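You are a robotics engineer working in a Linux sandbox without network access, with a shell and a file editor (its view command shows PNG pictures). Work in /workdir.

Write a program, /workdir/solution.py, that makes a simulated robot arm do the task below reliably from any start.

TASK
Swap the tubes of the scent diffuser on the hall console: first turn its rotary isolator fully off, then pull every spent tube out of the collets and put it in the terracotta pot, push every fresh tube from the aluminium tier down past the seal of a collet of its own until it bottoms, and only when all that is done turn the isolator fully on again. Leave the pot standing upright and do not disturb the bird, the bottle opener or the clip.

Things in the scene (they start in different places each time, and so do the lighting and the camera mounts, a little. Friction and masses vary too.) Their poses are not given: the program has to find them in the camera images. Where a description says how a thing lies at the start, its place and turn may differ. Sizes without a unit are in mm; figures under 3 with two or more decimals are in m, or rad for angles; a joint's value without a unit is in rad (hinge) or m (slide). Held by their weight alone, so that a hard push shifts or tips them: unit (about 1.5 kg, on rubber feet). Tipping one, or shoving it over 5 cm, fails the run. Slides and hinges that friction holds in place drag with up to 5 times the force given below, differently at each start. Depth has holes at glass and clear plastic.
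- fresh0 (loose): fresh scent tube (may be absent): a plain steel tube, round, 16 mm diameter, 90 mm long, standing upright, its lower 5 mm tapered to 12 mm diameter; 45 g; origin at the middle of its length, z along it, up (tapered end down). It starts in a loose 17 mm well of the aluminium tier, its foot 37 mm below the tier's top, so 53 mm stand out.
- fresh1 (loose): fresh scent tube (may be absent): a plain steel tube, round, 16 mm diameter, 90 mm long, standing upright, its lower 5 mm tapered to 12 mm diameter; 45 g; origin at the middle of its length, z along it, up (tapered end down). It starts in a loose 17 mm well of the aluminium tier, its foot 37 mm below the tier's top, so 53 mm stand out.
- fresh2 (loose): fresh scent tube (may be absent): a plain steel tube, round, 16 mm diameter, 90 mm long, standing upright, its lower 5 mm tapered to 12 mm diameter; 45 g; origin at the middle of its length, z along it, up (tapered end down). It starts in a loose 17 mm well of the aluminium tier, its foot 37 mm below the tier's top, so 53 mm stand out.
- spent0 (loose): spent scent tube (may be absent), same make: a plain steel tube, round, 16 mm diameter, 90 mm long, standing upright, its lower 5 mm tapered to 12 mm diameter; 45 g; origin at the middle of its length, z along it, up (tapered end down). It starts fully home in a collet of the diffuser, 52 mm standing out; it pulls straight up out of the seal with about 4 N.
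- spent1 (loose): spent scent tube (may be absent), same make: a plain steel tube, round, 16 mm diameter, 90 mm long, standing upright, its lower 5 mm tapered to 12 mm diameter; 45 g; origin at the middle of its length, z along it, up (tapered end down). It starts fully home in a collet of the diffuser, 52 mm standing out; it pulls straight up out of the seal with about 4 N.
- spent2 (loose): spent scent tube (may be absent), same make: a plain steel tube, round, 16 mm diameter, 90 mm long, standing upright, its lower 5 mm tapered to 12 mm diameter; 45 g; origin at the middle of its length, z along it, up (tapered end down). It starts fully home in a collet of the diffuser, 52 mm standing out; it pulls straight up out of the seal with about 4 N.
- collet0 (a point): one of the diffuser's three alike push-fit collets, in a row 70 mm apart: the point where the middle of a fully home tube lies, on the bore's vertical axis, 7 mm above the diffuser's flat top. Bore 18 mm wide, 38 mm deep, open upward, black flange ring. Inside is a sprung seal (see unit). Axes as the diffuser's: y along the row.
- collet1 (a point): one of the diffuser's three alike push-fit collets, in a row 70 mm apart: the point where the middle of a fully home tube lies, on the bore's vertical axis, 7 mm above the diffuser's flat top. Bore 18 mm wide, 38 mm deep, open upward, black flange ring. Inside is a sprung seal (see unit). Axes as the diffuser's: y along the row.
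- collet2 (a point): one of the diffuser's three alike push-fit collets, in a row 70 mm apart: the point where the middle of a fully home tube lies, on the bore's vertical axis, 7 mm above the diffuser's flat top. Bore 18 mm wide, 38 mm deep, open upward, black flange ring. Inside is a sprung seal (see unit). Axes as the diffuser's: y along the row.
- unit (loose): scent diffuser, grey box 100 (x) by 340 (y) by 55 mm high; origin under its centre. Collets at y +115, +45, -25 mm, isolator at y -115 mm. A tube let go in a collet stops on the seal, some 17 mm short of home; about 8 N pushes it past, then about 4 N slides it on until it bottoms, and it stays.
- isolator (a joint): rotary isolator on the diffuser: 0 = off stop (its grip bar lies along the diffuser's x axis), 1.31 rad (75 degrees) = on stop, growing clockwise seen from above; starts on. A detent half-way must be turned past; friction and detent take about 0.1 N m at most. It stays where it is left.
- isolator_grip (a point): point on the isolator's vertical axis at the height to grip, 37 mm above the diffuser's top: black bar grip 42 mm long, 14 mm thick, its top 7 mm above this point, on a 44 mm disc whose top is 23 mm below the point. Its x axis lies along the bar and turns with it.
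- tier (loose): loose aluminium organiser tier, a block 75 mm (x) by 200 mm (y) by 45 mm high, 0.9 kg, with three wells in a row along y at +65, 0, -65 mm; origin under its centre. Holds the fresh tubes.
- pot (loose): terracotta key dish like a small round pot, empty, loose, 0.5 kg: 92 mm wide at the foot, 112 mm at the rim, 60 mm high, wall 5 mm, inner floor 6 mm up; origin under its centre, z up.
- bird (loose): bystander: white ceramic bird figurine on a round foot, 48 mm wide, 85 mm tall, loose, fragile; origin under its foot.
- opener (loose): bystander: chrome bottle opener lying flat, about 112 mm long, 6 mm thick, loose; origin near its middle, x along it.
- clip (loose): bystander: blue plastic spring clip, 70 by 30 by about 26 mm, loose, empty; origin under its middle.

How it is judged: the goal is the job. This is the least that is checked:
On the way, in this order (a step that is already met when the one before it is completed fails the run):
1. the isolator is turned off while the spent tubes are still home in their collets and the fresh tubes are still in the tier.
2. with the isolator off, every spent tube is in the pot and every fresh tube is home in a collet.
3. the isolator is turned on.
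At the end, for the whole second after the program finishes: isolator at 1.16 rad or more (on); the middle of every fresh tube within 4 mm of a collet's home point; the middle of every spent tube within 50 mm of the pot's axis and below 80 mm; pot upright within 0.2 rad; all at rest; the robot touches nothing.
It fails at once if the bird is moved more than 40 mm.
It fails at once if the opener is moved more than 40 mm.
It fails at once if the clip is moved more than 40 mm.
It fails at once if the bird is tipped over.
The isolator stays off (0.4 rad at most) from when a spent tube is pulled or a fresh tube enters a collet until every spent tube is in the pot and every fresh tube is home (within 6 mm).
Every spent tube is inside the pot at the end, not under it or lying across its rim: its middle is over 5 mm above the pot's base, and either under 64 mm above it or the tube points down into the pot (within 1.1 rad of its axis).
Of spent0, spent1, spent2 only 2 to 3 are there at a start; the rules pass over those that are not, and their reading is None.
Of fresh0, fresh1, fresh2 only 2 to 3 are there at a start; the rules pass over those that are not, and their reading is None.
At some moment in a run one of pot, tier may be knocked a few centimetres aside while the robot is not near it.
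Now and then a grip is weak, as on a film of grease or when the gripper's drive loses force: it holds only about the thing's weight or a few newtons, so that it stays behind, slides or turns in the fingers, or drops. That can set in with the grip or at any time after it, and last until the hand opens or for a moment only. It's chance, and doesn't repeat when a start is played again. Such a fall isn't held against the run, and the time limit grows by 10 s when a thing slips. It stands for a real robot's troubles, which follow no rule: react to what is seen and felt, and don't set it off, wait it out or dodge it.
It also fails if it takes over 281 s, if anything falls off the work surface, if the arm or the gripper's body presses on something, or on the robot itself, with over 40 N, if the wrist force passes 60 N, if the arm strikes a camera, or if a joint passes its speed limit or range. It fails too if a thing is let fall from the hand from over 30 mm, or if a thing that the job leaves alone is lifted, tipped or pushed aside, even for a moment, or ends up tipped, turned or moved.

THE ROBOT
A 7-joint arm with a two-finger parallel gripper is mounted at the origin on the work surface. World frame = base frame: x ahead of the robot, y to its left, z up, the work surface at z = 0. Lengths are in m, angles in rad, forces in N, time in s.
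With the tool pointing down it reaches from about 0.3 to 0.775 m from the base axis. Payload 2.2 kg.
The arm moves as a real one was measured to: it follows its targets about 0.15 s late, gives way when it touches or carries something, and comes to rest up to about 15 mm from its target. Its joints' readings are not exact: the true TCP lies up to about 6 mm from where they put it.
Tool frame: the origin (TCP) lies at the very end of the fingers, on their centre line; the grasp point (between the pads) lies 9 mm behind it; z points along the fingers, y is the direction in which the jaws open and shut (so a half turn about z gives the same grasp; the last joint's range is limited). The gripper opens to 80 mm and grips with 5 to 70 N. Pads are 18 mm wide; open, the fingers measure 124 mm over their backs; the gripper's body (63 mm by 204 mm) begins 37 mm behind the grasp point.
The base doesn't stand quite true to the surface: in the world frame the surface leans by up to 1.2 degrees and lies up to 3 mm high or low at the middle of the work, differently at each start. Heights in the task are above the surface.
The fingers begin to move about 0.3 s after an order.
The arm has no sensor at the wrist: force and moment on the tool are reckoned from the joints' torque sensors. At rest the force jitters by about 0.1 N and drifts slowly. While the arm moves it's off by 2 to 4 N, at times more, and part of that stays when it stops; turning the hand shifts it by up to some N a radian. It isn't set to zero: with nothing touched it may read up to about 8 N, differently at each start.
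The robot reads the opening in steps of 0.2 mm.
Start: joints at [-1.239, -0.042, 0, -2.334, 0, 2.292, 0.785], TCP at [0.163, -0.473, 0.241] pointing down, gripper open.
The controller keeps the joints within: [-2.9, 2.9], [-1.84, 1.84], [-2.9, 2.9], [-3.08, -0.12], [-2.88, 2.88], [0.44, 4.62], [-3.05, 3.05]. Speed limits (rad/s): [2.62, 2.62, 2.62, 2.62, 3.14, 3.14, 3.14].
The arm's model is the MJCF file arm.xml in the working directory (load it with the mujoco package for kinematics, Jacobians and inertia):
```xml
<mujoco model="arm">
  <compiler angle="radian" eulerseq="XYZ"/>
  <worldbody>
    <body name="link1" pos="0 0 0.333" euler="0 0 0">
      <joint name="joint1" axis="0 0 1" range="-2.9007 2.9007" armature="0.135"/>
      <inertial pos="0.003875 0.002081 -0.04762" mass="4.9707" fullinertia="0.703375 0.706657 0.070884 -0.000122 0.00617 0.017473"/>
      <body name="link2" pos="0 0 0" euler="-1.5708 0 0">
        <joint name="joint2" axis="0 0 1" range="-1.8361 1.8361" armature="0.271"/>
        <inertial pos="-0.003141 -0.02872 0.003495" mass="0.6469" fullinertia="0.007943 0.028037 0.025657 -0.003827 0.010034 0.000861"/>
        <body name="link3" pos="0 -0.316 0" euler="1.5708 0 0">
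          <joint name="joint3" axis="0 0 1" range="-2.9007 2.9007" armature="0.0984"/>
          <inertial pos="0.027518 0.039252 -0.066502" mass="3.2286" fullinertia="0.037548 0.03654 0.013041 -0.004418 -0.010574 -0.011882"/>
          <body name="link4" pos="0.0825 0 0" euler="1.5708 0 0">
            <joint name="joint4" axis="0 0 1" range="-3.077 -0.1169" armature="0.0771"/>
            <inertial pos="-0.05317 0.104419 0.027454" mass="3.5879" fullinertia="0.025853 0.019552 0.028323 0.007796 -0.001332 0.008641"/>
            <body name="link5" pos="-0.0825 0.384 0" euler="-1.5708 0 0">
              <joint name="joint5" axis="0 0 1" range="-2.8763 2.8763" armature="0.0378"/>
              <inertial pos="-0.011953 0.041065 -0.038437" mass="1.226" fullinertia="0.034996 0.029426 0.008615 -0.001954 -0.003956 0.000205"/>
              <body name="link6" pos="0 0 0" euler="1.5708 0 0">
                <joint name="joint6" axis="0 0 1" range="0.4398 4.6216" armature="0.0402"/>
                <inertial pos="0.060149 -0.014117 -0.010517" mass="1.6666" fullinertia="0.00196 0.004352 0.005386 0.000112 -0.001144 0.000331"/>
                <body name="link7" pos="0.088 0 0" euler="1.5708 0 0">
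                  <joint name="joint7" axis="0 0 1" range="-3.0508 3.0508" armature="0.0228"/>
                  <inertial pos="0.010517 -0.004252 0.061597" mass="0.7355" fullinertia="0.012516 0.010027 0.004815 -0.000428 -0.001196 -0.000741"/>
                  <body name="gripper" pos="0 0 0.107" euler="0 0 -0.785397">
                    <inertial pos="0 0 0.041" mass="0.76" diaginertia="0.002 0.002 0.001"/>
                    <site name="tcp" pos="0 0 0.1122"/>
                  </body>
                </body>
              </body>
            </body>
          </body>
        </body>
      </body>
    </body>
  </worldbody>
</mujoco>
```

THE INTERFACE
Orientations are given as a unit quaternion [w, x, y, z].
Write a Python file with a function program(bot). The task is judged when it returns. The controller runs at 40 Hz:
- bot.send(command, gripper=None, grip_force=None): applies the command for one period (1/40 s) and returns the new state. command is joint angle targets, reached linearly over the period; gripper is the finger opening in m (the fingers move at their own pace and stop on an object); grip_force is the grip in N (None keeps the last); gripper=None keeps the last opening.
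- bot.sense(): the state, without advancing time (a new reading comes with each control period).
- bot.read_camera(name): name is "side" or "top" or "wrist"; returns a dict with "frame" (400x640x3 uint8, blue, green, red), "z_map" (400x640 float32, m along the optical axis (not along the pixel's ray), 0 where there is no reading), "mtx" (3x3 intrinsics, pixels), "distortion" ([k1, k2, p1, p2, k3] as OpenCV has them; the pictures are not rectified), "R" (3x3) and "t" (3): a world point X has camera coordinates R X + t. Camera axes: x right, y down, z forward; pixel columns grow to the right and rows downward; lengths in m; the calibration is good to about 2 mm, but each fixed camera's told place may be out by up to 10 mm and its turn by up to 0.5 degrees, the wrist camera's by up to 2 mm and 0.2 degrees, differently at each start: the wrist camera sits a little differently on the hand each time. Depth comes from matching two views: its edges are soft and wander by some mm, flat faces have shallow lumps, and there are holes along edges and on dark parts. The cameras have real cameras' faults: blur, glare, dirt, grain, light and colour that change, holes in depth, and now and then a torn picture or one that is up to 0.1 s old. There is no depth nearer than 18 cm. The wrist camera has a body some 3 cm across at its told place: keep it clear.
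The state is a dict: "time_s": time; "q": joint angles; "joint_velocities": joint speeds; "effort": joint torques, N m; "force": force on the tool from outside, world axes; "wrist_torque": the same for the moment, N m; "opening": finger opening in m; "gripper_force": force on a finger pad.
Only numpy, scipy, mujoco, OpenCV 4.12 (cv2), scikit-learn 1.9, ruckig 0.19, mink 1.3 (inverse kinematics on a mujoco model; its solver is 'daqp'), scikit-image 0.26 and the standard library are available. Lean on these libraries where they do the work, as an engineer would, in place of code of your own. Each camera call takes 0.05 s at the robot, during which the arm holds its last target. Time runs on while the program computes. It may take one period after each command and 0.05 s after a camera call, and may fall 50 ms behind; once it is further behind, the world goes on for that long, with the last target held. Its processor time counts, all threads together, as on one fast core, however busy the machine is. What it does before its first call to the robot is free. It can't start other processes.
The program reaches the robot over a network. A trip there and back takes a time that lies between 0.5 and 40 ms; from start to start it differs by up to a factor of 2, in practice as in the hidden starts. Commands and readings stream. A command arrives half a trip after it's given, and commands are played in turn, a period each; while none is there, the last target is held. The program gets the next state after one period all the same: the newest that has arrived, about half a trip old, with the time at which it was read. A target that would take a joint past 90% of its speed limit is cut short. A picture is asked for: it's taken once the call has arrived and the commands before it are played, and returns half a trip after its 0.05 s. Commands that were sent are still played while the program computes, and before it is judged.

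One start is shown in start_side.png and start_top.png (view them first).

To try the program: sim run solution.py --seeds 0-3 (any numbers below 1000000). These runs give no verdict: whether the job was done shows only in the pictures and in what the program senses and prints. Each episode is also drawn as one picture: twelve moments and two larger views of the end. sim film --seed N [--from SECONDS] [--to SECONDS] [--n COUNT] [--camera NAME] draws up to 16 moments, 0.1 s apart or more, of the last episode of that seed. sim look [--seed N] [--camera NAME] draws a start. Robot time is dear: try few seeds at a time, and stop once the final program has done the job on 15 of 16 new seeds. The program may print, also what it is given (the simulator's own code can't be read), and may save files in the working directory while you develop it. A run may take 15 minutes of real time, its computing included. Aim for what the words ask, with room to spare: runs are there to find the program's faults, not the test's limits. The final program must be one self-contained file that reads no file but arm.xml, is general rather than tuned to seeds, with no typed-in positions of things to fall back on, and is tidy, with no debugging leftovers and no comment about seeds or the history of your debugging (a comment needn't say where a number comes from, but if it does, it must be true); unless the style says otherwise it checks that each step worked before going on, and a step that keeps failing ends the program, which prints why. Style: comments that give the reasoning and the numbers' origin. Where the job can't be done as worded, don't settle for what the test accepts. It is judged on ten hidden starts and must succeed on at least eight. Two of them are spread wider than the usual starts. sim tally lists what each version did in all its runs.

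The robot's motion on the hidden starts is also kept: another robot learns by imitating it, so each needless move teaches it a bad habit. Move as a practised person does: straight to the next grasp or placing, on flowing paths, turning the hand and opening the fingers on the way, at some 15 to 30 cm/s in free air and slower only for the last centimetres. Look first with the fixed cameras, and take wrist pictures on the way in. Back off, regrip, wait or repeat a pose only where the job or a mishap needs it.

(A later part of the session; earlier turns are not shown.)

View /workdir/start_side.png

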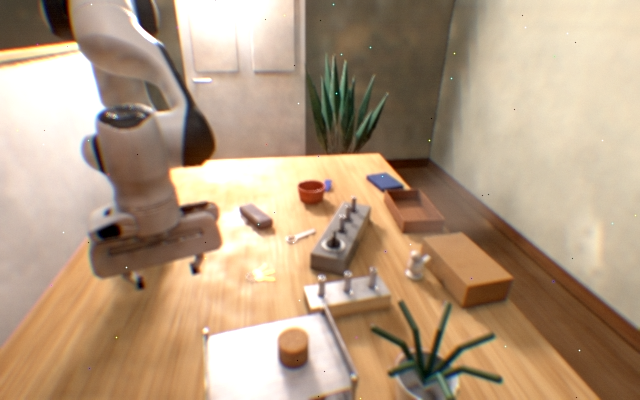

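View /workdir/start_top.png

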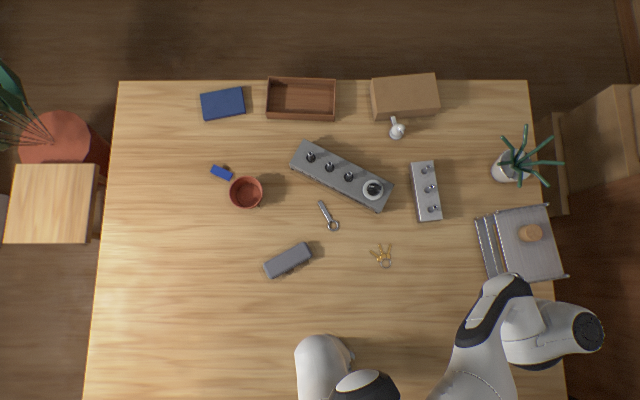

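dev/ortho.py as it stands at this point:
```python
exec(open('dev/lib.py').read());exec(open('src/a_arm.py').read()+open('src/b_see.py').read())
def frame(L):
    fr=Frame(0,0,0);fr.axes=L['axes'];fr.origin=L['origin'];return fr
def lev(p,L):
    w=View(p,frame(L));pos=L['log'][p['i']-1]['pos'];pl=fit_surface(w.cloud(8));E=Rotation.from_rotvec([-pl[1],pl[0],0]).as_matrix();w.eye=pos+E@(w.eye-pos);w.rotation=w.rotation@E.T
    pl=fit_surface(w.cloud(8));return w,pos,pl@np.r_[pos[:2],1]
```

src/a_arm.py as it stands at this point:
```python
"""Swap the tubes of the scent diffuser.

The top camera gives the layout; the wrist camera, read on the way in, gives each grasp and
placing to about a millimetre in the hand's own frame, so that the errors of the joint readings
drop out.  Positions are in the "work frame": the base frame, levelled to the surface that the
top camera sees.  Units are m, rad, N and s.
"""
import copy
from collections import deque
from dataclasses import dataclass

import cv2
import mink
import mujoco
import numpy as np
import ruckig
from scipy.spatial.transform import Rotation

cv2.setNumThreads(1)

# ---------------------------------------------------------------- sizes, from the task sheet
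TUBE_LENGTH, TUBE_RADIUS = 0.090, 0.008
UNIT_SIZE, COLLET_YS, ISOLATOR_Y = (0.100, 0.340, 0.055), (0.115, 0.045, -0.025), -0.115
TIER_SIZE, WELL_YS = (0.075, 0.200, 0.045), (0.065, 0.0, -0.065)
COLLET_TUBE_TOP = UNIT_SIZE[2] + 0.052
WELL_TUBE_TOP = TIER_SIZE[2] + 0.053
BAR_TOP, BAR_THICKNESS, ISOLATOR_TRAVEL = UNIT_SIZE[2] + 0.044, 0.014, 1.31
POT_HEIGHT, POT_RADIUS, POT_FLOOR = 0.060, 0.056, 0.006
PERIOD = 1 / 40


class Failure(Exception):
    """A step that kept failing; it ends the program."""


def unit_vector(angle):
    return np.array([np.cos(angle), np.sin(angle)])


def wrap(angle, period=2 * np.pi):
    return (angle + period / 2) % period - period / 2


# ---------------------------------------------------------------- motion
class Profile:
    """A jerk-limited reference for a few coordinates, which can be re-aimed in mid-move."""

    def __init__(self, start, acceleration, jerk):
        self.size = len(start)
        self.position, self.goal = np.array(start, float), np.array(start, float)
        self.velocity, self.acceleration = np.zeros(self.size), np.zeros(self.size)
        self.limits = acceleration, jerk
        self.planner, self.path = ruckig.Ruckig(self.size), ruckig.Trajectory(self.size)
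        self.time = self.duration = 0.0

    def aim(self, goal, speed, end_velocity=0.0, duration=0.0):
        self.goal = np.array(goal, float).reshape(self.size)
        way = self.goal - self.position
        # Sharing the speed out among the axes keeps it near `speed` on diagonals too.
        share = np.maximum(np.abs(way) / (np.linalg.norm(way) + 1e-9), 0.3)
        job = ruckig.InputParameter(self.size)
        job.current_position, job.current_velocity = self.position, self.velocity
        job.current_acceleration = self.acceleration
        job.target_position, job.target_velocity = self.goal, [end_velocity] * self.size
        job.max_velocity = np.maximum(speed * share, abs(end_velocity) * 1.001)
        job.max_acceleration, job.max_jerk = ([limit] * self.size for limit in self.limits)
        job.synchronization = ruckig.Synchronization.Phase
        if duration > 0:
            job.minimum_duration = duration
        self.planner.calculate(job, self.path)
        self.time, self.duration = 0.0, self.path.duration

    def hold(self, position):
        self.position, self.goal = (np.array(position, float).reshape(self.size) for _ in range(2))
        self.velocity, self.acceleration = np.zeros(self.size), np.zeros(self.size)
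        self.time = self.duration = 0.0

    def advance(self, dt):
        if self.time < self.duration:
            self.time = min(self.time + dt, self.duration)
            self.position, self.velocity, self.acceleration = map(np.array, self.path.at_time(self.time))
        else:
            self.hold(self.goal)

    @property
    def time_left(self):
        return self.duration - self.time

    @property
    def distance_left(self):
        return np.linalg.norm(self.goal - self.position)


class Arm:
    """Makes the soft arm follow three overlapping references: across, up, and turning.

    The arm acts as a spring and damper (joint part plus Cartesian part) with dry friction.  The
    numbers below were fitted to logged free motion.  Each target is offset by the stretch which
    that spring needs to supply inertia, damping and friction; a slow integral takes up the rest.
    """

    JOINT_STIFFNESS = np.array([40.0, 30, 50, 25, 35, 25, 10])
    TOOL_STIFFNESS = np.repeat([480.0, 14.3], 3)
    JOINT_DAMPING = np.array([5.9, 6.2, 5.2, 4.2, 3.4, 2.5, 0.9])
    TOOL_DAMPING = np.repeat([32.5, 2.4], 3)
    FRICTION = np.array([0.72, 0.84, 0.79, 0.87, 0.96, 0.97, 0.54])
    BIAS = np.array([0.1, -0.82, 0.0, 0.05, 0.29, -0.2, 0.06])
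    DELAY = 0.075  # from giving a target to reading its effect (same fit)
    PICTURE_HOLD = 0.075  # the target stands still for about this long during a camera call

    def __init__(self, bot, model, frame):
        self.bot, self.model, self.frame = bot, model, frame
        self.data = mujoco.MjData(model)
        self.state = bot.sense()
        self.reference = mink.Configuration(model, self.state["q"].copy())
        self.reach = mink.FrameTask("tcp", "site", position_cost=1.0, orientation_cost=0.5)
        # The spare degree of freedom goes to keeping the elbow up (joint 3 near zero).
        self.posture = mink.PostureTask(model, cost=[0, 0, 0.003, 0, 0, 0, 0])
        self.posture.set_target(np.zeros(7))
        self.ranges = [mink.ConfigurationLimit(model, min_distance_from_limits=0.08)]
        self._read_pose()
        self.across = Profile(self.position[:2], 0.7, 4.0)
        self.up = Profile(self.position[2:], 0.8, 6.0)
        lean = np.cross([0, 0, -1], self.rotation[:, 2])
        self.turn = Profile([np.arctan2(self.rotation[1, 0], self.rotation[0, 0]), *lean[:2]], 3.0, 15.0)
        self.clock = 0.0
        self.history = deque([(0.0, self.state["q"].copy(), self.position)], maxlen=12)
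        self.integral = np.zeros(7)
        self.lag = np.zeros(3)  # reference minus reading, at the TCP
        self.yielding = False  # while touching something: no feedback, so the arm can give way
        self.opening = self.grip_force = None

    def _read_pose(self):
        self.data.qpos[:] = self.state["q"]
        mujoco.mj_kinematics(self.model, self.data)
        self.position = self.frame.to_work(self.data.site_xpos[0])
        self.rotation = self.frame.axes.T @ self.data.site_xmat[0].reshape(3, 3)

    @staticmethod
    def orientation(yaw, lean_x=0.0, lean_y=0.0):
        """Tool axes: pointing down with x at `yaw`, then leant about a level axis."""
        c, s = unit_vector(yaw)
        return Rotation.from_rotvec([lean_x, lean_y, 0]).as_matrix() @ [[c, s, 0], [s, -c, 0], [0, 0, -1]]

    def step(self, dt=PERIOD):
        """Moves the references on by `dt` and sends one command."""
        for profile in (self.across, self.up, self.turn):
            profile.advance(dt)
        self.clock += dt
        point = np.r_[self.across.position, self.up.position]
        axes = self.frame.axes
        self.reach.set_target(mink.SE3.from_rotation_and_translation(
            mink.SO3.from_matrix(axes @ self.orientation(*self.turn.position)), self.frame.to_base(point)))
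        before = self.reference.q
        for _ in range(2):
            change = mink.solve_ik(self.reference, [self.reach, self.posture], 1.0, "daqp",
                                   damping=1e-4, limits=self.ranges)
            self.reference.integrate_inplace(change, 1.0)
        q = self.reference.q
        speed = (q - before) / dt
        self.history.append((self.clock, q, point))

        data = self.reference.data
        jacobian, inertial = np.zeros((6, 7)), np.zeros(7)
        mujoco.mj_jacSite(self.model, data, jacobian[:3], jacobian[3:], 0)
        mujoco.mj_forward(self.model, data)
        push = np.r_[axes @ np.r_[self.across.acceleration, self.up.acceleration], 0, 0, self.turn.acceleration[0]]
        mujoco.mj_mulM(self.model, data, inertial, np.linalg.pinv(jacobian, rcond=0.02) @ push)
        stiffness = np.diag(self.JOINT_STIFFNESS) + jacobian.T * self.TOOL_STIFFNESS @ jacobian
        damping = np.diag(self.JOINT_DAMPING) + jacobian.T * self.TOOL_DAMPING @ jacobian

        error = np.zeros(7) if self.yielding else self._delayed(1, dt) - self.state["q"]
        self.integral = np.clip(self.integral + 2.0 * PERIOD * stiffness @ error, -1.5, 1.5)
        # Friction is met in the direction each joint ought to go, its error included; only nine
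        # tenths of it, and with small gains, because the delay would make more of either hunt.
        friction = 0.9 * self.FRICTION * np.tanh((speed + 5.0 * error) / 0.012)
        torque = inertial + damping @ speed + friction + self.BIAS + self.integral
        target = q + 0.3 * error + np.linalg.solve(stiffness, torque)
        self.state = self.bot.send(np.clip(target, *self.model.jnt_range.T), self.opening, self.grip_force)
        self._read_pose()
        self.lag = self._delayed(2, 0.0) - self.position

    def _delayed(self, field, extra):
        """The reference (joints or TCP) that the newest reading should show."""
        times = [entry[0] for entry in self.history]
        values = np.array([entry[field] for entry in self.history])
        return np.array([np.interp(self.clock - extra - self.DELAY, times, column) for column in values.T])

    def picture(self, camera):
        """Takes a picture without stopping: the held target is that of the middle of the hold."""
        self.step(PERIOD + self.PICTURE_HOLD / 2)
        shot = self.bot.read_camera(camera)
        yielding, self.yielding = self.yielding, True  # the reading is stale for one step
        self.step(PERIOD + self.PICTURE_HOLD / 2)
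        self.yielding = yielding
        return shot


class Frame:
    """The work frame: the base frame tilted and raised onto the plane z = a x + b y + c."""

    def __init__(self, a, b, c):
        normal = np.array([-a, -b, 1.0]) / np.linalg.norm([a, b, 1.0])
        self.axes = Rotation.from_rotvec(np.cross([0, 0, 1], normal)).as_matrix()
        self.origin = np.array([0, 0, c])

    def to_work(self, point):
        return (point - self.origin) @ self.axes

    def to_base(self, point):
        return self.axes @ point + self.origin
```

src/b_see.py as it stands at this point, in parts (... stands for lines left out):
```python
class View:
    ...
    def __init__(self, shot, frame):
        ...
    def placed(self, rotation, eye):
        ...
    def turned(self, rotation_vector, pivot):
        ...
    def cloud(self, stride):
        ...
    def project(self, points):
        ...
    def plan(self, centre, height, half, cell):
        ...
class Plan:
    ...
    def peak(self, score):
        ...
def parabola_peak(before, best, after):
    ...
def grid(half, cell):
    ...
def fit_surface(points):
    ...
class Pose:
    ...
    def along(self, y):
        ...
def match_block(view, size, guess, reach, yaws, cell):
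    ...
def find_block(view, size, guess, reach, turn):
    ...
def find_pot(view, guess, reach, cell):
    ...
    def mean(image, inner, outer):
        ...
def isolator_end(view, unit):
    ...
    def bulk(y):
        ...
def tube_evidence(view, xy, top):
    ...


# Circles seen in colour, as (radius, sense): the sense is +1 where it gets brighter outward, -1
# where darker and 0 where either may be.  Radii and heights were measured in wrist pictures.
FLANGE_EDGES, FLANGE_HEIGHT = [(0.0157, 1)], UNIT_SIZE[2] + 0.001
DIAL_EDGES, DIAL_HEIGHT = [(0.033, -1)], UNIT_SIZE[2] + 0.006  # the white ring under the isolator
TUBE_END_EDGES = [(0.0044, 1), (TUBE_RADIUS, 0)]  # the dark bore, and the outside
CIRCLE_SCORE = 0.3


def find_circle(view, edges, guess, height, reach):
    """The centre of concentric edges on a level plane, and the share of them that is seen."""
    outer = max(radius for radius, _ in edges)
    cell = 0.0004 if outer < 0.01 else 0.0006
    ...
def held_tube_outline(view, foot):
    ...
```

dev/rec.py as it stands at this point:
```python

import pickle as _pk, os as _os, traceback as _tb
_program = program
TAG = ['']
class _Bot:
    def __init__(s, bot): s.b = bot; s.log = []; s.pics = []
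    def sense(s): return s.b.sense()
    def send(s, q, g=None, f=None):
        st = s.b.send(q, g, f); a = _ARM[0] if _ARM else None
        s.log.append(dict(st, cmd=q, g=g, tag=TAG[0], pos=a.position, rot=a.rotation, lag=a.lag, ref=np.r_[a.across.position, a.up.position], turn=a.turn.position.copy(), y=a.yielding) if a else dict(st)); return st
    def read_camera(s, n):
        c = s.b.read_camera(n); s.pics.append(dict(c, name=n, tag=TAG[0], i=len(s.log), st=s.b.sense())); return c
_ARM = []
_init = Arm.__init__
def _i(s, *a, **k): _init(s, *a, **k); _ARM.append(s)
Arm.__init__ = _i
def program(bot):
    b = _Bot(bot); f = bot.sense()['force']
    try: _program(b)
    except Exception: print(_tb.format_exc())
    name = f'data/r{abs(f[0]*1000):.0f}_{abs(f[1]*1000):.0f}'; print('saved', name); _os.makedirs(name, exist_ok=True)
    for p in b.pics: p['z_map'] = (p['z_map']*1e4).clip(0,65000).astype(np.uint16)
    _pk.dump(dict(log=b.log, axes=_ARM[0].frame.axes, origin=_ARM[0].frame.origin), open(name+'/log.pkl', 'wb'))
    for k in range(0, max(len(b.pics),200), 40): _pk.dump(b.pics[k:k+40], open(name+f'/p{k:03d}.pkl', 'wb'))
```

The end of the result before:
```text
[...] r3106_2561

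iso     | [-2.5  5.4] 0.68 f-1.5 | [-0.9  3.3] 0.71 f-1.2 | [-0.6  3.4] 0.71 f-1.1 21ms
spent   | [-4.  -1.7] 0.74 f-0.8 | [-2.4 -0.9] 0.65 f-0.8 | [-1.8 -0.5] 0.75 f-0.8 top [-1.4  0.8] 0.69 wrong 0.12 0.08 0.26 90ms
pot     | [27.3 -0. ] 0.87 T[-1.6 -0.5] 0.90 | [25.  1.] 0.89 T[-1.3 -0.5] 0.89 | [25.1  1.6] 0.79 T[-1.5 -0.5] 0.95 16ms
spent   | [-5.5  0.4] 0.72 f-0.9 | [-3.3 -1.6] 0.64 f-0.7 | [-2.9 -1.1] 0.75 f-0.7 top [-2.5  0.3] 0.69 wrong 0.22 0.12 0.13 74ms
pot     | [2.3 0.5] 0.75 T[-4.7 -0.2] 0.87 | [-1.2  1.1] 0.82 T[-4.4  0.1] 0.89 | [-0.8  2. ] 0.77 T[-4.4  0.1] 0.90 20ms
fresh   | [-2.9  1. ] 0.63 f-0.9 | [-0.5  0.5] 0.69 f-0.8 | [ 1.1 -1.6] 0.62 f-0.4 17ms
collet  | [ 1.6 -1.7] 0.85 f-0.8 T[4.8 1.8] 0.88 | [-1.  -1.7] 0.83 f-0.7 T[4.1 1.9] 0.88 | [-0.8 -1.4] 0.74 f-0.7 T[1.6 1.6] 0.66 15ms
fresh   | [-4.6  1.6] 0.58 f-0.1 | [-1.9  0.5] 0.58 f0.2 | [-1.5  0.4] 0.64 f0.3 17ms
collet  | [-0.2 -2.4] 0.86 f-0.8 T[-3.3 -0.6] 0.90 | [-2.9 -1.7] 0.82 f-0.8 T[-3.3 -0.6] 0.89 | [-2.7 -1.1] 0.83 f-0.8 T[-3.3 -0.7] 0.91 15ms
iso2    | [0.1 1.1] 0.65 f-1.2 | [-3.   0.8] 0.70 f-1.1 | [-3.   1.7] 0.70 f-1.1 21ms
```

```bash
cd /workdir; python - <<'E'
s=open('src/a_arm.py').read()
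s=s.replace("def aim(self, goal, speed, end_velocity=0.0, duration=0.0):","def aim(self, goal, speed, duration=0.0):")
s=s.replace("""        job.target_position, job.target_velocity = self.goal, [end_velocity] * self.size
        job.max_velocity = np.maximum(speed * share, abs(end_velocity) * 1.001)
""","""        job.target_position, job.max_velocity = self.goal, speed * share
""")
a=s.index("    JOINT_STIFFNESS =");b=s.index("    def __init__(self, bot")
s=s[:a]+'''    JOINT_STIFFNESS = np.array([40.0, 30, 50, 25, 35, 25, 10])
    TOOL_STIFFNESS = np.repeat([535.0, 14.7], 3)
    JOINT_DAMPING = np.array([5.4, 7.3, 5.3, 3.5, 3.5, 2.5, 1.0])
    TOOL_DAMPING = np.repeat([31.0, 2.3], 3)
    FRICTION = np.array([0.75, 0.09, 0.73, 0.51, 0.79, 0.97, 0.47])
    FRICTION_PER_LOAD = np.array([0, 0.022, 0, 0.012, 0, 0, 0])  # of the gravity torque
    BIAS = np.array([0.04, -1.1, -0.04, 0.29, 0.29, -0.09, 0.1])
    DELAY = 0.085  # from giving a target to reading its effect
    PICTURE_HOLD = 0.075  # the target stands still for about this long during a camera call

    # Tool motions (x, y, z, and turns about them) left without feedback, so the arm gives way.
    FREE, ALONG_Z, HELD = np.zeros(6), np.array([0, 0, 1, 0, 0, 0]), np.ones(6)

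'''+s[b:]
s=s.replace("""        self.yielding = False  # while touching something: no feedback, so the arm can give way
""","""        self.yielding = self.FREE
        self.stale_steps = 0
        self.lifts = deque([self.state["force"][2]], maxlen=12)  # the last upward force readings
""")
a=s.index("        error = np.zeros(7) if self.yielding");b=s.index("        self.integral = np.clip")
s=s[:a]+'''        error = self._delayed(1, dt) - self.state["q"]
        error -= inverse @ (self.yielding * (jacobian @ error))
        if self.stale_steps:
            error, self.stale_steps = np.zeros(7), self.stale_steps - 1
'''+s[b:]
s=s.replace("        mujoco.mj_mulM(self.model, data, inertial, np.linalg.pinv(jacobian, rcond=0.02) @ push)","        inverse = np.linalg.pinv(jacobian, rcond=0.02)\n        mujoco.mj_mulM(self.model, data, inertial, inverse @ push)")
s=s.replace("""        friction = 0.9 * self.FRICTION * np.tanh(""","""        friction = self.FRICTION + self.FRICTION_PER_LOAD * abs(data.qfrc_bias)
        friction = 0.9 * friction * np.tanh(""")
s=s.replace("""        self.lag = self._delayed(2, 0.0) - self.position
""","""        self.lag = self._delayed(2, 0.0) - self.position
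        self.lifts.append(self.state["force"][2])
""")
a=s.index("    def picture");b=s.index("class Frame")
s=s[:a]+'''    def picture(self, camera):
        """Takes a picture without stopping: the held target is that of the middle of the hold."""
        self.step(PERIOD + self.PICTURE_HOLD / 2)
        shot = self.bot.read_camera(camera)
        held = self.bot.sense()["time_s"] - self.state["time_s"]
        # The target leads the arm by about 0.15 s, so a longer hold takes the arm no further.
        self.owed = np.clip(held, self.PICTURE_HOLD / 2, 0.15) - self.PICTURE_HOLD / 2
        self.stale_steps = 2 if held < 0.12 else 6
        return shot

    def relax(self):
        """Moves the references to where the arm is, so that it stops leaning on what it touches."""
        self.across.aim(self.position[:2], 0.1)
        self.up.aim(self.position[2], 0.15)

    def lift_force(self, samples):
        return np.mean(list(self.lifts)[-samples:])


'''+s[b:]
s=s.replace('''    def step(self, dt=PERIOD):
        """Moves the references on by `dt` and sends one command."""
''','''    def step(self, dt=PERIOD):
        """Moves the references on by `dt` and sends one command."""
        dt, self.owed = dt + self.owed, 0.0
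''').replace("        self.stale_steps = 0\n","        self.stale_steps, self.owed = 0, 0.0  # after a picture: readings to ignore, time to make up\n")
open('src/a_arm.py','w').write(s)
s=open('src/b_see.py').read();s=s.replace("CIRCLE_SCORE = 0.3","CIRCLE_SCORE = 0.42  # true circles scored over 0.5 in test pictures, other places under 0.35");open('src/b_see.py','w').write(s)
E
cat > src/c_job.py <<'E'


# ---------------------------------------------------------------- the job
GRIP_DEPTH = 0.028  # TCP below a tube's top: the whole pad bears, and the palm stays 18 mm clear
HANG = TUBE_LENGTH - GRIP_DEPTH
BORE_DEPTH = 0.038
CARRY_HEIGHT = 0.20  # a tube held by its very end still clears the standing ones; depth works from here
HOP_HEIGHT = 0.145  # for the empty hand over the diffuser, 38 mm above the tubes
OPEN_WIDTH, GRIP_FORCE = 0.036, 50.0
FINGER_DELAY = 0.3
CRUISE_SPEED, LIFT_SPEED, LOWER_SPEED, TOUCH_SPEED, TURN_SPEED = 0.28, 0.22, 0.15, 0.04, 1.3
BLOCK_SCORE, POT_SCORE = 0.35, 0.38  # about half of what a clear view scores
ATTEMPTS = 5


class Retry(Exception):
    """A step went wrong in a way that another try may mend."""


class Empty(Exception):
    """No tube stands where one was sought."""


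class Slipped(Exception):
    """The tube has left the fingers."""


class Job:
    def __init__(self, bot, model):
        self.survey(bot)
        self.arm = arm = Arm(bot, model, self.frame)
        # The arm is at rest, so this picture's pose gives the camera's place on the hand.
        view = View(bot.read_camera("wrist"), self.frame)
        self.mount = view.rotation @ arm.rotation, (view.eye - arm.position) @ arm.rotation
        # The joint readings put the hand's turn out by a degree or two; this is the rotation
        # vector from the turn they give to the true one.
        self.skew = np.zeros(3)
        self.floor = 0.0  # height of the surface under the hand
        self.foot = None  # the held tube's lower end, in the tool frame
        self.foot_sightings = []
        self.potted = []  # where tubes were stood, from the pot's axis
        # Of the two grasps on the bar, the one that keeps the last joint in mid-range.
        bearing = np.arctan2(*self.unit.along(ISOLATOR_Y)[::-1]) + 0.3 + ISOLATOR_TRAVEL / 2
        self.off_yaw = bearing + wrap(self.unit.yaw - bearing, np.pi)
        self.pot_yaw = self.clear_yaw(self.pot.xy)

    def say(self, text):
        print(f"{self.arm.state['time_s']:5.1f} s: {text}")

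    def survey(self, bot):
        """Finds everything in the top camera; two pictures must agree, since one may be torn."""
        whole, last = Pose(np.array([0.45, 0.0])), None
        for _ in range(8):
            shot = bot.read_camera("top")
            surface = fit_surface(View(shot, Frame(0, 0, 0)).cloud(4))
            if surface is None:
                continue
            self.frame = Frame(*surface)
            view = View(shot, self.frame)
            self.unit = isolator_end(view, find_block(view, UNIT_SIZE, whole, 0.5, 1.6))
            self.tier = find_block(view, TIER_SIZE, whole, 0.5, 1.6)
            self.pot = find_pot(view, whole, 0.5, 0.004)
            marks = np.array([self.unit.along(ISOLATOR_Y), self.tier.xy, self.pot.xy])
            clear = min(self.unit.score, self.tier.score) > BLOCK_SCORE and self.pot.score > POT_SCORE
            if clear and last is not None and abs(marks - last[0]).max() < 0.012:
                break
            last = marks, view, self.unit.yaw
        else:
            raise Failure("the top camera doesn't show the diffuser, the tier and the pot")
        self.unit.yaw += wrap(last[2] - self.unit.yaw) / 2
        # A place is passed over only if it is seen to be empty; doubtful ones get a closer look.
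        views = view, last[1]
        self.spent = [y for y in sorted(COLLET_YS)
                      if sum(tube_evidence(v, self.unit.along(y), COLLET_TUBE_TOP) for v in views) > -1.2]
        self.fresh = [y for y in WELL_YS
                      if sum(tube_evidence(v, self.tier.along(y), WELL_TUBE_TOP) for v in views) > -1.2]
        # Furniture tall enough to meet the gripper's body (higher things are the arm itself).
        points = view.cloud(3)
        points = points[(points[:, 2] > COLLET_TUBE_TOP) & (points[:, 2] < 0.21)]
        apart = [np.linalg.norm(points[:, :2] - xy, axis=1) > 0.03
                 for xy in [*map(self.unit.along, COLLET_YS + (ISOLATOR_Y,)), *map(self.tier.along, WELL_YS)]]
        self.tall = points[np.all(apart, axis=0), :2]

    def clear_yaw(self, xy):
        """The hand's usual yaw, or the nearest one that keeps its body and camera off tall things."""
        def crowding(yaw):
            x, y = ((self.tall - xy) @ np.c_[unit_vector(yaw), unit_vector(yaw + np.pi / 2)]).T
            body = (abs(x) < 0.032 + 0.025) & (abs(y) < 0.102 + 0.025)
            return max(np.sum(body | (np.hypot(x - 0.07, y) < 0.05)), 2)  # two may be stray readings
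        usual = self.off_yaw
        return min(usual + np.array([0, 0.4, -0.4, 0.8, -0.8, 1.2, -1.2]), key=crowding)

    # ------------------------------------------------------------ moving and looking
    def until(self, condition, timeout=12.0):
        """Runs the arm until `condition` holds, and tells whether it came to."""
        for _ in range(round(timeout / PERIOD)):
            if condition():
                return True
            self.arm.step()
            if self.foot is not None and self.arm.state["opening"] < 0.011:
                self.foot = None
                raise Slipped
        return False

    def wait(self, seconds):
        self.until(lambda: False, seconds)

    @property
    def height(self):
        """Of the TCP's reference, above the surface."""
        return self.arm.up.position[0] - self.floor

    def go_to_height(self, height, speed):
        self.arm.up.aim(self.floor + height, speed)

    def aim_hand(self, yaw, speed=TURN_SPEED, duration=0.0):
        self.arm.turn.aim(np.r_[yaw, 0, 0] - self.skew[[2, 0, 1]], speed, duration)

    def hand_axes(self):
        return Rotation.from_rotvec(self.skew).as_matrix() @ self.arm.rotation

    def look(self):
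        """A wrist picture, turned about the TCP so that the surface in it is level."""
        view = View(self.arm.picture("wrist"), self.frame)
        pivot = self.arm.position
        view = view.turned(self.skew, pivot)
        view.floor = self.floor
        surface = fit_surface(view.cloud(8))
        if surface is not None and np.hypot(*surface[:2]) < 0.07:
            lean = np.array([-surface[1], surface[0], 0])
            self.skew += lean
            view = view.turned(lean, pivot)
            view.floor = surface @ np.r_[pivot[:2], 1]
            # A picture that is a little old shows the surface too far off while the hand sinks.
            if abs(self.arm.up.velocity[0]) < 0.03:
                self.floor = view.floor
        if self.foot is not None and view.eye[2] - view.floor > 0.265:
            self.measure_foot(view.placed(*self.mount))
        return view

    def measure_foot(self, view):
        """Updates the held tube's foot from its outline.

        One view can't tell a lengthwise slide from an offset along tool x.  The grasp fixes the
        length to a millimetre unless the tube has slid, so shifts of over 4 mm in x count as slides.
        """
        (shift, aside), score = held_tube_outline(view, self.foot)
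        if score < 0.75:
            return
        eye = view.eye
        toward = eye[0] - self.foot[0]
        per_z = toward / (toward - 0.006)  # the outline ends at the foot's near edge, 6 mm from its axis
        per_x = (self.foot[2] - eye[2]) / (toward - 0.006)
        if abs(shift / per_x + self.foot[0] - self.gripped_x) > 0.004:
            slide = (shift + (self.foot[0] - self.gripped_x) * per_x) / per_z
            self.say(f"the tube has slid {slide * 1000:.0f} mm in the fingers")
            self.foot = np.array([self.gripped_x, self.foot[1], self.foot[2] + slide])
            self.foot_sightings = []
            return
        self.foot_sightings.append(self.foot + [shift / per_x, aside, 0])
        self.foot = np.mean(self.foot_sightings, axis=0)

    def approach(self, guess, yaw, locate, cruise, hover):
        """Flows up, across and down to `hover` height over a place, correcting it from pictures.

        `locate(view, place)` gives the place as a picture shows it, or None.  The hand, or the
        held tube's foot, is still sinking toward it on return.
        """
        arm = self.arm
        place = guess

        def steer(duration=0.0):
            offset = 0 if self.foot is None else (arm.orientation(yaw) @ self.foot)[:2]
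            arm.across.aim(place - offset, CRUISE_SPEED)
            self.aim_hand(yaw, duration=duration * arm.across.duration)

        def sight():
            """Takes a picture and steers by it; returns how far that moved the place."""
            nonlocal place
            seen = locate(self.look(), place)
            moved = np.inf if seen is None else np.linalg.norm(seen - place)
            place = place if seen is None else seen
            steer()
            return moved

        def arrive(distance):
            self.until(lambda: arm.across.distance_left < distance and arm.turn.distance_left < 8 * distance)

        self.go_to_height(cruise, LIFT_SPEED)
        # Sideways motion starts once the fingers, or the tube's foot, are clear of what they left.
        clear = COLLET_TUBE_TOP + 0.008 if self.foot is None else UNIT_SIZE[2] + TUBE_LENGTH + 0.005
        self.until(lambda: self.height > min(clear, cruise - 0.005))
        arm.yielding = arm.FREE
        steer(duration=0.85)
        if arm.across.distance_left > 0.08:
            arrive(0.06)
            sight()
        for _ in range(ATTEMPTS):
            arrive(0.015)
            self.until(lambda: self.height > cruise - 0.015)
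            moved = sight()
            if moved < 0.012:
                break
        else:
            raise Retry("the wrist camera doesn't show the place")
        if cruise > hover + 0.02:
            self.go_to_height(hover - 0.03, LOWER_SPEED)
            self.until(lambda: self.height < hover)
            moved = sight()
        # Go on only when two pictures agree: one may be torn or old, or the thing was just knocked.
        for _ in range(ATTEMPTS):
            if moved < 0.004:
                return place
            if moved > 0.012 and self.foot is not None:
                break
            self.go_to_height(hover, LOWER_SPEED)
            arrive(0.002)
            moved = sight()
        raise Retry("the place keeps changing in the pictures")

    def grasp(self, height, thickness):
        """Sinks to `height`, the fingers closing as it arrives, and lets the hand settle on the thing."""
        arm = self.arm
        self.go_to_height(height, 0.12)
        unloaded = arm.lift_force(12)
        blocked = lambda: arm.lag[2] < -0.005 and arm.lift_force(2) > unloaded + 8
        self.until(lambda: arm.up.time_left < FINGER_DELAY - 0.05 or blocked())
        if blocked():
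            raise Retry("the fingers came down on something")
        arm.opening, arm.grip_force = 0.0, GRIP_FORCE
        self.until(lambda: arm.state["opening"] < thickness + 0.008, 1.5)
        arm.yielding = arm.HELD
        self.until(lambda: arm.state["gripper_force"] > 0.8 * GRIP_FORCE, 0.4)
        self.wait(2 * PERIOD)
        arm.relax()
        if abs(arm.state["opening"] - thickness) > 0.004:
            self.release()
            raise Retry("the fingers didn't close on it squarely")

    def release(self):
        arm = self.arm
        self.foot, shut = None, arm.state["opening"]
        arm.opening = OPEN_WIDTH
        arm.relax()
        self.until(lambda: arm.state["opening"] > min(max(shut + 0.004, 0.020), OPEN_WIDTH - 0.002), 1.5)
        arm.yielding = arm.FREE

    def persist(self, what, step, *arguments):
        for _ in range(ATTEMPTS):
            try:
                return step(*arguments)
            except Retry as trouble:
                self.say(f"{what}: {trouble}")
        raise Failure(f"{what} failed {ATTEMPTS} times")

    # ------------------------------------------------------------ the diffuser
    def locate_on_unit(self, y, edges, height):
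        """A `locate` for the circle at `y` on the diffuser; the diffuser's pose follows it."""
        def locate(view, place):
            xy, score = find_circle(view, edges, place, height, 0.012)
            if score < CIRCLE_SCORE:
                xy, score = find_circle(view, edges, place, height, 0.03)
            if score < CIRCLE_SCORE:
                return None
            self.unit.xy = self.unit.xy + xy - self.unit.along(y)
            return xy
        return locate

    def correct_heading(self, view):
        """Sets the skew about the vertical: the row of collets must run as the top camera had it."""
        dial = self.unit.along(ISOLATOR_Y)
        xy, score = find_circle(view, FLANGE_EDGES, self.unit.along(min(COLLET_YS)), FLANGE_HEIGHT, 0.01)
        if score > CIRCLE_SCORE:
            self.skew[2] += wrap(self.unit.yaw + np.pi / 2 - np.arctan2(*(xy - dial)[::-1]))

    def bar_angle(self, view):
        """How far the isolator is turned on, by depth; None if the bar isn't seen."""
        guess = Pose(self.unit.along(ISOLATOR_Y), view.floor)
        bar = match_block(view, (0.042, BAR_THICKNESS, BAR_TOP), guess, 0.006,
                          self.unit.yaw - np.arange(-0.3, ISOLATOR_TRAVEL + 0.35, 0.1), 0.0015)
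        return self.unit.yaw - bar.yaw if bar.score > BLOCK_SCORE else None

    def inspect_isolator(self):
        """Rises from the isolator and measures its angle."""
        self.go_to_height(CARRY_HEIGHT + 0.01, LIFT_SPEED)
        self.until(lambda: self.height > CARRY_HEIGHT)
        for _ in range(ATTEMPTS):
            angle = self.bar_angle(self.look())
            if angle is not None:
                return angle
        return None

    def turn_isolator(self, goal, cruise):
        """Turns the bar from `self.isolator` to the stop at angle `goal`."""
        arm = self.arm
        find_dial = self.locate_on_unit(ISOLATOR_Y, DIAL_EDGES, DIAL_HEIGHT)

        def locate(view, place):
            xy = find_dial(view, place)
            if xy is not None and view.eye[2] > 0.25:
                self.correct_heading(view)
            return xy

        arm.opening = OPEN_WIDTH
        self.approach(self.unit.along(ISOLATOR_Y), self.off_yaw - self.isolator, locate, cruise, BAR_TOP + 0.04)
        self.grasp(BAR_TOP - 0.02, BAR_THICKNESS)
        # 0.045 rad past the stop leans on it with about 1 N m: twice the stiffest drag that
        # the task allows for, and too little to slew the diffuser.
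        stop = self.off_yaw - goal
        self.aim_hand(stop + 0.045 * np.sign(ISOLATOR_TRAVEL / 2 - goal), 1.0)
        # Flat jaws shut on the bar hold it parallel to the hand; a weak grip lets it prise them open.
        prised = lambda: arm.state["opening"] > BAR_THICKNESS + 0.004
        self.until(lambda: arm.turn.time_left <= 0 or prised())
        if prised():
            arm.turn.aim(arm.turn.position, 1.0)
        self.wait(0.1)
        axes = self.hand_axes()
        self.isolator = wrap(self.off_yaw - np.arctan2(axes[1, 0], axes[0, 0]))
        square = abs(arm.state["opening"] - BAR_THICKNESS) < 0.0015
        self.aim_hand(self.off_yaw - self.isolator)
        self.release()
        if goal == 0 and square and abs(self.isolator) < 0.06:
            self.isolator = 0.0
            return
        seen = self.inspect_isolator()
        self.isolator = np.clip(self.isolator if seen is None else seen, 0, ISOLATOR_TRAVEL)
        if abs(self.isolator - goal) > 0.09 or (seen is None and not square):
            raise Retry(f"the isolator stands at {self.isolator:.2f} rad")

    def tube_top(self, view, xy):
        """Height of the tube in the collet at `xy`, from home to resting on the seal; or None."""
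        # The top's circle is sought once, then slid along its ray until it meets the collet's axis.
        middle = COLLET_TUBE_TOP + 0.009
        seen, score = find_circle(view, TUBE_END_EDGES, xy, middle, 0.016)
        if score < CIRCLE_SCORE:
            return None
        ray = seen - view.eye[:2]
        share = ray @ (xy - view.eye[:2]) / (ray @ ray)
        if np.linalg.norm(view.eye[:2] + share * ray - xy) > 0.005:
            return None
        return view.eye[2] - view.floor + share * (view.floor + middle - view.eye[2])

    def take_tube(self, xy, top):
        """Grips the upright tube that the hand is sinking toward."""
        self.grasp(top - GRIP_DEPTH, 2 * TUBE_RADIUS)
        self.foot = np.r_[(np.r_[xy, self.floor + top - TUBE_LENGTH] - self.arm.position) @ self.hand_axes()]
        self.gripped_x, self.foot_sightings = self.foot[0], []
        self.arm.yielding = self.arm.ALONG_Z

    def take_from_collet(self, y, cruise):
        """Grips the tube in a collet, at whatever height it stands; returns that height."""
        find_flange = self.locate_on_unit(y, FLANGE_EDGES, FLANGE_HEIGHT)
        tops = []

        def locate(view, place):
            xy = find_flange(view, place)
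            if xy is not None and self.arm.across.distance_left < 0.02:
                tops.append(self.tube_top(view, xy))
                if tops[-1] is None and (tops[-3:] == [None] * 3 or tube_evidence(view, xy, view.floor + COLLET_TUBE_TOP) < -0.7):
                    raise Empty
                return xy if tops[-1] is not None else None
            return xy

        self.arm.opening = OPEN_WIDTH
        xy = self.approach(self.unit.along(y), self.off_yaw, locate, cruise, COLLET_TUBE_TOP + 0.038)
        top = tops[-1] if tops[-1] > COLLET_TUBE_TOP + 0.005 else COLLET_TUBE_TOP
        self.take_tube(xy, top)
        return top

    # ------------------------------------------------------------ spent tubes
    def refind(self, name, search, least):
        """Finds the pot or the tier again from the top camera, after a knock has hidden it."""
        found = search(View(self.arm.picture("top"), self.frame), Pose(getattr(self, name).xy, 0.0, getattr(self, name).yaw))
        if found.score > least:
            setattr(self, name, found)

    def pot_spot(self, seen):
        """A place on the pot's floor with room for the tube and the fingers, from the pot's axis."""
        axes = np.c_[unit_vector(self.pot_yaw), unit_vector(self.pot_yaw + np.pi / 2)]
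        spots = np.array([radius * unit_vector(angle) for radius in (0.0, 0.009, 0.018, 0.026)
                          for angle in np.arange(0, 2 * np.pi, np.pi / 8)])
        stood = [[*(spot + TUBE_RADIUS * unit_vector(angle)), POT_FLOOR + TUBE_LENGTH]
                 for spot in self.potted for angle in range(6)]
        things = np.vstack([seen, np.reshape(stood, (-1, 3)), [1, 1, 0]])
        apart = abs(things[None, :, :2] @ axes - spots[:, None])
        for_tube = np.linalg.norm(apart, axis=2) - TUBE_RADIUS
        for_fingers = np.where(things[:, 2] > POT_HEIGHT + 0.004, (apart - [0.011, 0.04]).max(axis=2), 1)
        # One or two stray depth readings don't rule a place out.
        room = np.sort(np.minimum(for_tube, for_fingers), axis=1)[:, min(2, len(things) - 1) if len(seen) > 8 else 0]
        # Given 6 mm of room, prefer the ends of a row along tool x, which leaves space for three.
        merit = np.minimum(room, 0.006) + 0.05 * abs(spots[:, 0]) + 0.01 * spots[:, 0] - 0.01 * abs(spots[:, 1])
        return axes @ spots[merit.argmax()]

    def stand_in_pot(self):
        """Stands the held tube on the pot's floor, so that it doesn't fall when let go."""
        arm = self.arm
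        contents = np.zeros((0, 3))
        spot = self.pot_spot(contents)

        def locate(view, place):
            nonlocal spot
            pot = find_pot(view, Pose(self.pot.xy, view.floor), 0.075, 0.003)
            if pot.score < POT_SCORE:
                self.refind("pot", lambda top, guess: find_pot(top, guess, 0.15, 0.004), 0.5)
                return None
            if np.linalg.norm(pot.xy - self.pot.xy) > 0.018:
                self.potted = []  # it was knocked, and what stood in it may have toppled
            self.pot = pot
            if self.height > CARRY_HEIGHT - 0.02:
                points = view.cloud(3) - [*pot.xy, view.floor]
                radius = np.hypot(points[:, 0], points[:, 1])
                wall = 0.041 + (points[:, 2] - POT_FLOOR) * 0.01 / 0.054  # inner radius at that height
                within = ((radius < wall - 0.007) & (points[:, 2] > POT_FLOOR + 0.008)
                          | (radius < 0.08) & (points[:, 2] > POT_HEIGHT + 0.008))
                spot = self.pot_spot(points[within & (points[:, 2] < COLLET_TUBE_TOP)])
            return pot.xy + spot

        self.approach(self.pot.xy + spot, self.pot_yaw, locate, CARRY_HEIGHT, CARRY_HEIGHT - 0.025)
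        landing = POT_FLOOR + self.foot[2]
        unloaded = arm.lift_force(12)
        self.go_to_height(landing - 0.008, LOWER_SPEED)
        self.until(lambda: self.height < landing + 0.034 or (arm.lag[2] < -0.005 and arm.lift_force(2) > unloaded + 6))
        self.go_to_height(landing - 0.008, 0.03)
        self.until(lambda: self.height < landing + 0.008 or (arm.lag[2] < -0.003 and arm.lift_force(2) > unloaded + 5))
        arm.yielding, unloaded = arm.ALONG_Z, min(arm.lift_force(12), unloaded + 2)
        touching = lambda: arm.lag[2] < -0.001 and arm.lift_force(2) > unloaded + 3
        if not self.until(lambda: touching() or arm.up.time_left <= 0) or not touching():
            self.until(touching, 0.15)
        above = arm.position[2] - self.floor - landing
        if above > 0.009:
            self.potted.append(spot)
            raise Retry(f"the tube met something {above * 1000:.0f} mm above the pot's floor")
        self.release()
        self.potted.append(spot)

    def remove_spent(self, y, cruise):
        for _ in range(ATTEMPTS):
            self.persist("gripping a spent tube", self.take_from_collet, y, cruise)
            try:
                return self.persist("standing a tube in the pot", self.stand_in_pot)
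            except Slipped:
                self.say("a spent tube slipped from the fingers")
                cruise = self.halt()
        raise Failure("a spent tube keeps slipping")

    def halt(self):
        """Stops after a slip and opens the hand; returns a height to go on at."""
        arm = self.arm
        arm.opening, arm.yielding = OPEN_WIDTH, arm.FREE
        arm.across.aim(arm.across.position + 0.2 * arm.across.velocity, CRUISE_SPEED)
        self.go_to_height(max(self.height, HOP_HEIGHT + 0.015), LIFT_SPEED)
        self.until(lambda: arm.state["opening"] > OPEN_WIDTH - 0.01, 1.0)
        return CARRY_HEIGHT

    # ------------------------------------------------------------ fresh tubes
    def take_from_tier(self, y):
        def locate(view, place):
            if self.height > CARRY_HEIGHT - 0.03:
                guess = Pose(self.tier.xy, view.floor, self.tier.yaw)
                tier = find_block(view, TIER_SIZE, guess, 0.075, 0.4)
                if tier.score < BLOCK_SCORE:
                    self.refind("tier", lambda top, guess: find_block(top, TIER_SIZE, guess, 0.15, 0.8), 0.55)
                    return None
                self.tier, place = tier, tier.along(y)
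            xy, score = find_circle(view, TUBE_END_EDGES, place, WELL_TUBE_TOP, 0.012)
            if score > CIRCLE_SCORE:
                return xy
            if self.height < CARRY_HEIGHT - 0.03:
                return None
            over = np.linalg.norm(place - self.arm.position[:2]) < 0.03
            if over and tube_evidence(view, place, view.floor + WELL_TUBE_TOP) < -0.7:
                raise Empty
            return place

        self.arm.opening = OPEN_WIDTH
        xy = self.tier.along(y)
        xy = self.approach(xy, self.clear_yaw(xy), locate, CARRY_HEIGHT, WELL_TUBE_TOP + 0.04)
        self.take_tube(xy, WELL_TUBE_TOP)

    def press_home(self, unloaded):
        """Pushes the held tube, its foot already in the bore, past the seal until it bottoms."""
        arm = self.arm
        arm.yielding = arm.HELD
        home = COLLET_TUBE_TOP - TUBE_LENGTH + self.foot[2]
        short = lambda: arm.position[2] - self.floor - home
        force = lambda: arm.lift_force(2) - unloaded
        # The arm yields about 1 mm per newton, so the reference must be aimed well below home.
        self.go_to_height(home - 0.03, 0.06)
        # The seal takes about 8 N, so 13 N near home is the bottom.  If the hand passes home
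        # without it, the fingers are sliding down the tube.
        self.until(lambda: (short() < 0.006 and force() > 13) or short() < -0.008 or force() > 30
                   or arm.up.time_left <= 0)
        if short() > 0.008:
            raise Retry(f"the tube jammed {short() * 1000:.0f} mm short of home")
        self.release()

    def insert(self, y, misses):
        """Brings the held tube over a collet and pushes it in."""
        arm = self.arm
        locate = self.locate_on_unit(y, FLANGE_EDGES, FLANGE_HEIGHT)
        # If the foot has missed the bore before, the picture's weak direction (tool x) is tried first.
        nudge = [(0, 0), (0, 0), (0.003, 0), (-0.003, 0), (0, 0.003)][len(misses) % 5]
        nudge = arm.orientation(self.off_yaw)[:2, :2] @ nudge
        self.approach(self.unit.along(y), self.off_yaw, locate, CARRY_HEIGHT, FLANGE_HEIGHT + HANG + 0.04)
        arm.across.aim(arm.across.goal + nudge, 0.1)
        mouth = FLANGE_HEIGHT + self.foot[2]
        self.go_to_height(mouth - 0.03, TOUCH_SPEED)
        unloaded = arm.lift_force(12)
        stopped = lambda: arm.lag[2] < -0.004 and arm.lift_force(2) > unloaded + 7
        self.until(lambda: self.height < mouth + 0.004 or stopped())
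        arm.yielding, unloaded = arm.ALONG_Z, min(arm.lift_force(12), unloaded + 2)
        # The taper is 5 mm long: once that is in, the bore guides the tube.
        inside = lambda: arm.position[2] - self.floor < mouth - 0.007
        self.until(lambda: inside() or stopped(), 3.0)
        try:
            if not inside():
                # The touch shows the tube's true length, which the pictures can't.
                self.foot[2] = arm.position[2] - self.floor - FLANGE_HEIGHT
                raise Retry("the tube's foot missed the bore")
            self.press_home(unloaded)
        except Retry:
            misses.append(y)
            self.foot_sightings = []
            raise

    def check_home(self, y):
        """Looks at a tube just let go, on the way up; pushes it again if it stands proud."""
        xy = self.unit.along(y)
        for _ in range(ATTEMPTS):
            self.go_to_height(self.next_cruise, LIFT_SPEED)
            self.until(lambda: self.height > COLLET_TUBE_TOP + 0.022)
            view = self.look()
            seen, score = find_circle(view, FLANGE_EDGES, xy, FLANGE_HEIGHT, 0.008)
            top = self.tube_top(view, seen if score > CIRCLE_SCORE else xy)
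            self.say(f"DBG top {top} {score}")
            if top is not None and top < COLLET_TUBE_TOP + 0.004:
                return
            self.say("a fresh tube isn't seen to be home; pushing it again")
            self.persist("gripping a tube again", self.take_from_collet, y, HOP_HEIGHT + 0.015)
            self.press_home(self.arm.lift_force(3))
        raise Failure("a fresh tube won't go home")

    def fit_fresh(self, well, collet):
        for _ in range(ATTEMPTS):
            self.persist("gripping a fresh tube", self.take_from_tier, well)
            try:
                self.persist("pushing a tube in", self.insert, collet, [])
                return self.check_home(collet)
            except Slipped:
                self.say("a fresh tube slipped from the fingers")
                self.halt()
        raise Failure("a fresh tube keeps slipping")

    # ------------------------------------------------------------ the whole task
    def run(self):
        self.isolator = ISOLATOR_TRAVEL
        self.persist("turning the isolator off", self.turn_isolator, 0.0, CARRY_HEIGHT)
        self.say("isolator off")

        cruise = HOP_HEIGHT
        for y in self.spent:
            try:
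                self.remove_spent(y, cruise)
            except Empty:
                continue
            self.say("spent tube in the pot")
            cruise = CARRY_HEIGHT

        # Fill toward the isolator, so that the hand ends next to it.
        collets = sorted(COLLET_YS)[:len(self.fresh)][::-1]
        while self.fresh:
            well = min(self.fresh, key=lambda y: np.linalg.norm(self.tier.along(y) - self.arm.position[:2]))
            self.fresh.remove(well)
            self.next_cruise = CARRY_HEIGHT if self.fresh else HOP_HEIGHT
            try:
                self.fit_fresh(well, collets[0])
            except Empty:
                continue
            collets.pop(0)
            self.say("fresh tube home")

        self.persist("turning the isolator on", self.turn_isolator, ISOLATOR_TRAVEL, HOP_HEIGHT)
        self.until(lambda: self.arm.up.time_left <= 0)
        self.say(f"isolator on, at {self.isolator:.2f} rad; done")


def program(bot):
    model = mujoco.MjModel.from_xml_path("arm.xml")
    try:
        Job(bot, model).run()
    except Failure as reason:
        print(f"Stopped: {reason}.")
E
cat > dev/build.sh <<'E'
cd /workdir; cat src/a_arm.py src/b_see.py src/c_job.py > solution.py; cat solution.py dev/rec.py $1 > dev/x.py
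E
python - <<'E'
s=open('/workdir/dev/rec.py').read()
s=s.replace("tag=TAG[0], pos","tag=_tag(), pos").replace("name=n, tag=TAG[0]","name=n, tag=_tag(), skew=_JOB[0].skew.copy() if _JOB and hasattr(_JOB[0],'skew') else None").replace("y=a.yielding)","floor=_JOB[0].floor, foot=None if _JOB[0].foot is None else _JOB[0].foot.copy())")
s=s.replace("_ARM = []","""import sys as _sys, gc as _gc
_gc.disable()
def _tag():
    f = _sys._getframe(2); o = []
    while f:
        n = f.f_code.co_name
        if n in Job.__dict__ and n not in ('until','wait','persist','run','look'): o.append(n)
        f = f.f_back
    return '/'.join(o[:2][::-1])
_JOB = []
_ji = Job.__init__
def _j(s, *a): _JOB.append(s); _ji(s, *a)
Job.__init__ = _j
_ARM = []""")
open('/workdir/dev/rec.py','w').write(s)
E
mkdir -p data/old; mv data/r[0-9]* data/old; sh dev/build.sh; time sim run dev/x.py --seeds 0-3
```

```text
seed 0: ran (45.38 s, 0.29 s of it while the program computed)
  peaks (forces smoothed over 0.04 s; joint_speed as a share of its limit): {'wrist_N': 17.89, 'joint_speed': 0.37}
  printed:
      6.7 s: isolator off
     13.6 s: spent tube in the pot
     21.8 s: spent tube in the pot
     30.4 s: DBG top 0.10621222629692598 0.7324382066726685
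     30.4 s: fresh tube home
     38.5 s: DBG top 0.10608680048895609 0.7137856483459473
     38.5 s: fresh tube home
     43.9 s: isolator on, at 1.28 rad; done
    saved data/r2905_3347
seed 1: ran (52.14 s, 0.32 s of it while the program computed)
  peaks (forces smoothed over 0.04 s; joint_speed as a share of its limit): {'wrist_N': 18.53, 'joint_speed': 0.32}
  printed:
      6.8 s: isolator off
     13.3 s: spent tube in the pot
     21.0 s: spent tube in the pot
     29.4 s: DBG top 0.10364216161487823 0.7572163939476013
     29.4 s: fresh tube home
     37.4 s: DBG top 0.10311750982341807 0.76641845703125
     37.4 s: fresh tube home
     45.3 s: DBG top 0.10253286443413369 0.7514239549636841
     45.3 s: fresh tube home
     50.8 s: isolator on, at 1.31 rad; done
    saved data/r120_4786
seed 2: ran (61.49 s, 0.29 s of it while the program computed)
  peaks (forces smoothed over 0.04 s; joint_speed as a share of its limit): {'wrist_N': 22.41, 'joint_speed': 0.35}
  printed:
      6.7 s: isolator off
     13.2 s: spent tube in the pot
     20.0 s: spent tube in the pot
     27.4 s: spent tube in the pot
     37.1 s: DBG top 0.10640878727092083 0.7506208419799805
     37.1 s: fresh tube home
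     46.1 s: DBG top 0.10628848574514589 0.7439316511154175
     46.1 s: fresh tube home
     54.7 s: DBG top 0.10588844028455906 0.7129002809524536
     54.7 s: fresh tube home
     60.1 s: isolator on, at 1.31 rad; done
    saved data/r237_512
seed 3: ran (66.42 s, 0.27 s of it while the program computed)
  peaks (forces smoothed over 0.04 s; joint_speed as a share of its limit): {'wrist_N': 19.95, 'joint_speed': 0.43}
  printed:
      7.1 s: isolator off
      9.9 s: a spent tube slipped from the fingers
     17.2 s: spent tube in the pot
     25.6 s: spent tube in the pot
     33.8 s: spent tube in the pot
     42.9 s: DBG top 0.10616227808663439 0.729347825050354
     42.9 s: fresh tube home
     51.1 s: DBG top 0.10605186706917515 0.7055762410163879
     51.1 s: fresh tube home
     59.5 s: DBG top 0.10575237089709694 0.6904955506324768
     59.5 s: fresh tube home
     65.0 s: isolator on, at 1.31 rad; done
    saved data/r2065_1050
seed 0 drawn, picture: /workdir/pics/film_27_0.png
seed 1 drawn, picture: /workdir/pics/film_27_1.png
seed 2 drawn, picture: /workdir/pics/film_27_2.png
seed 3 drawn, picture: /workdir/pics/film_27_3.png
4 run

real	3m48.729s
user	0m0.050s
sys	0m0.016s
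```

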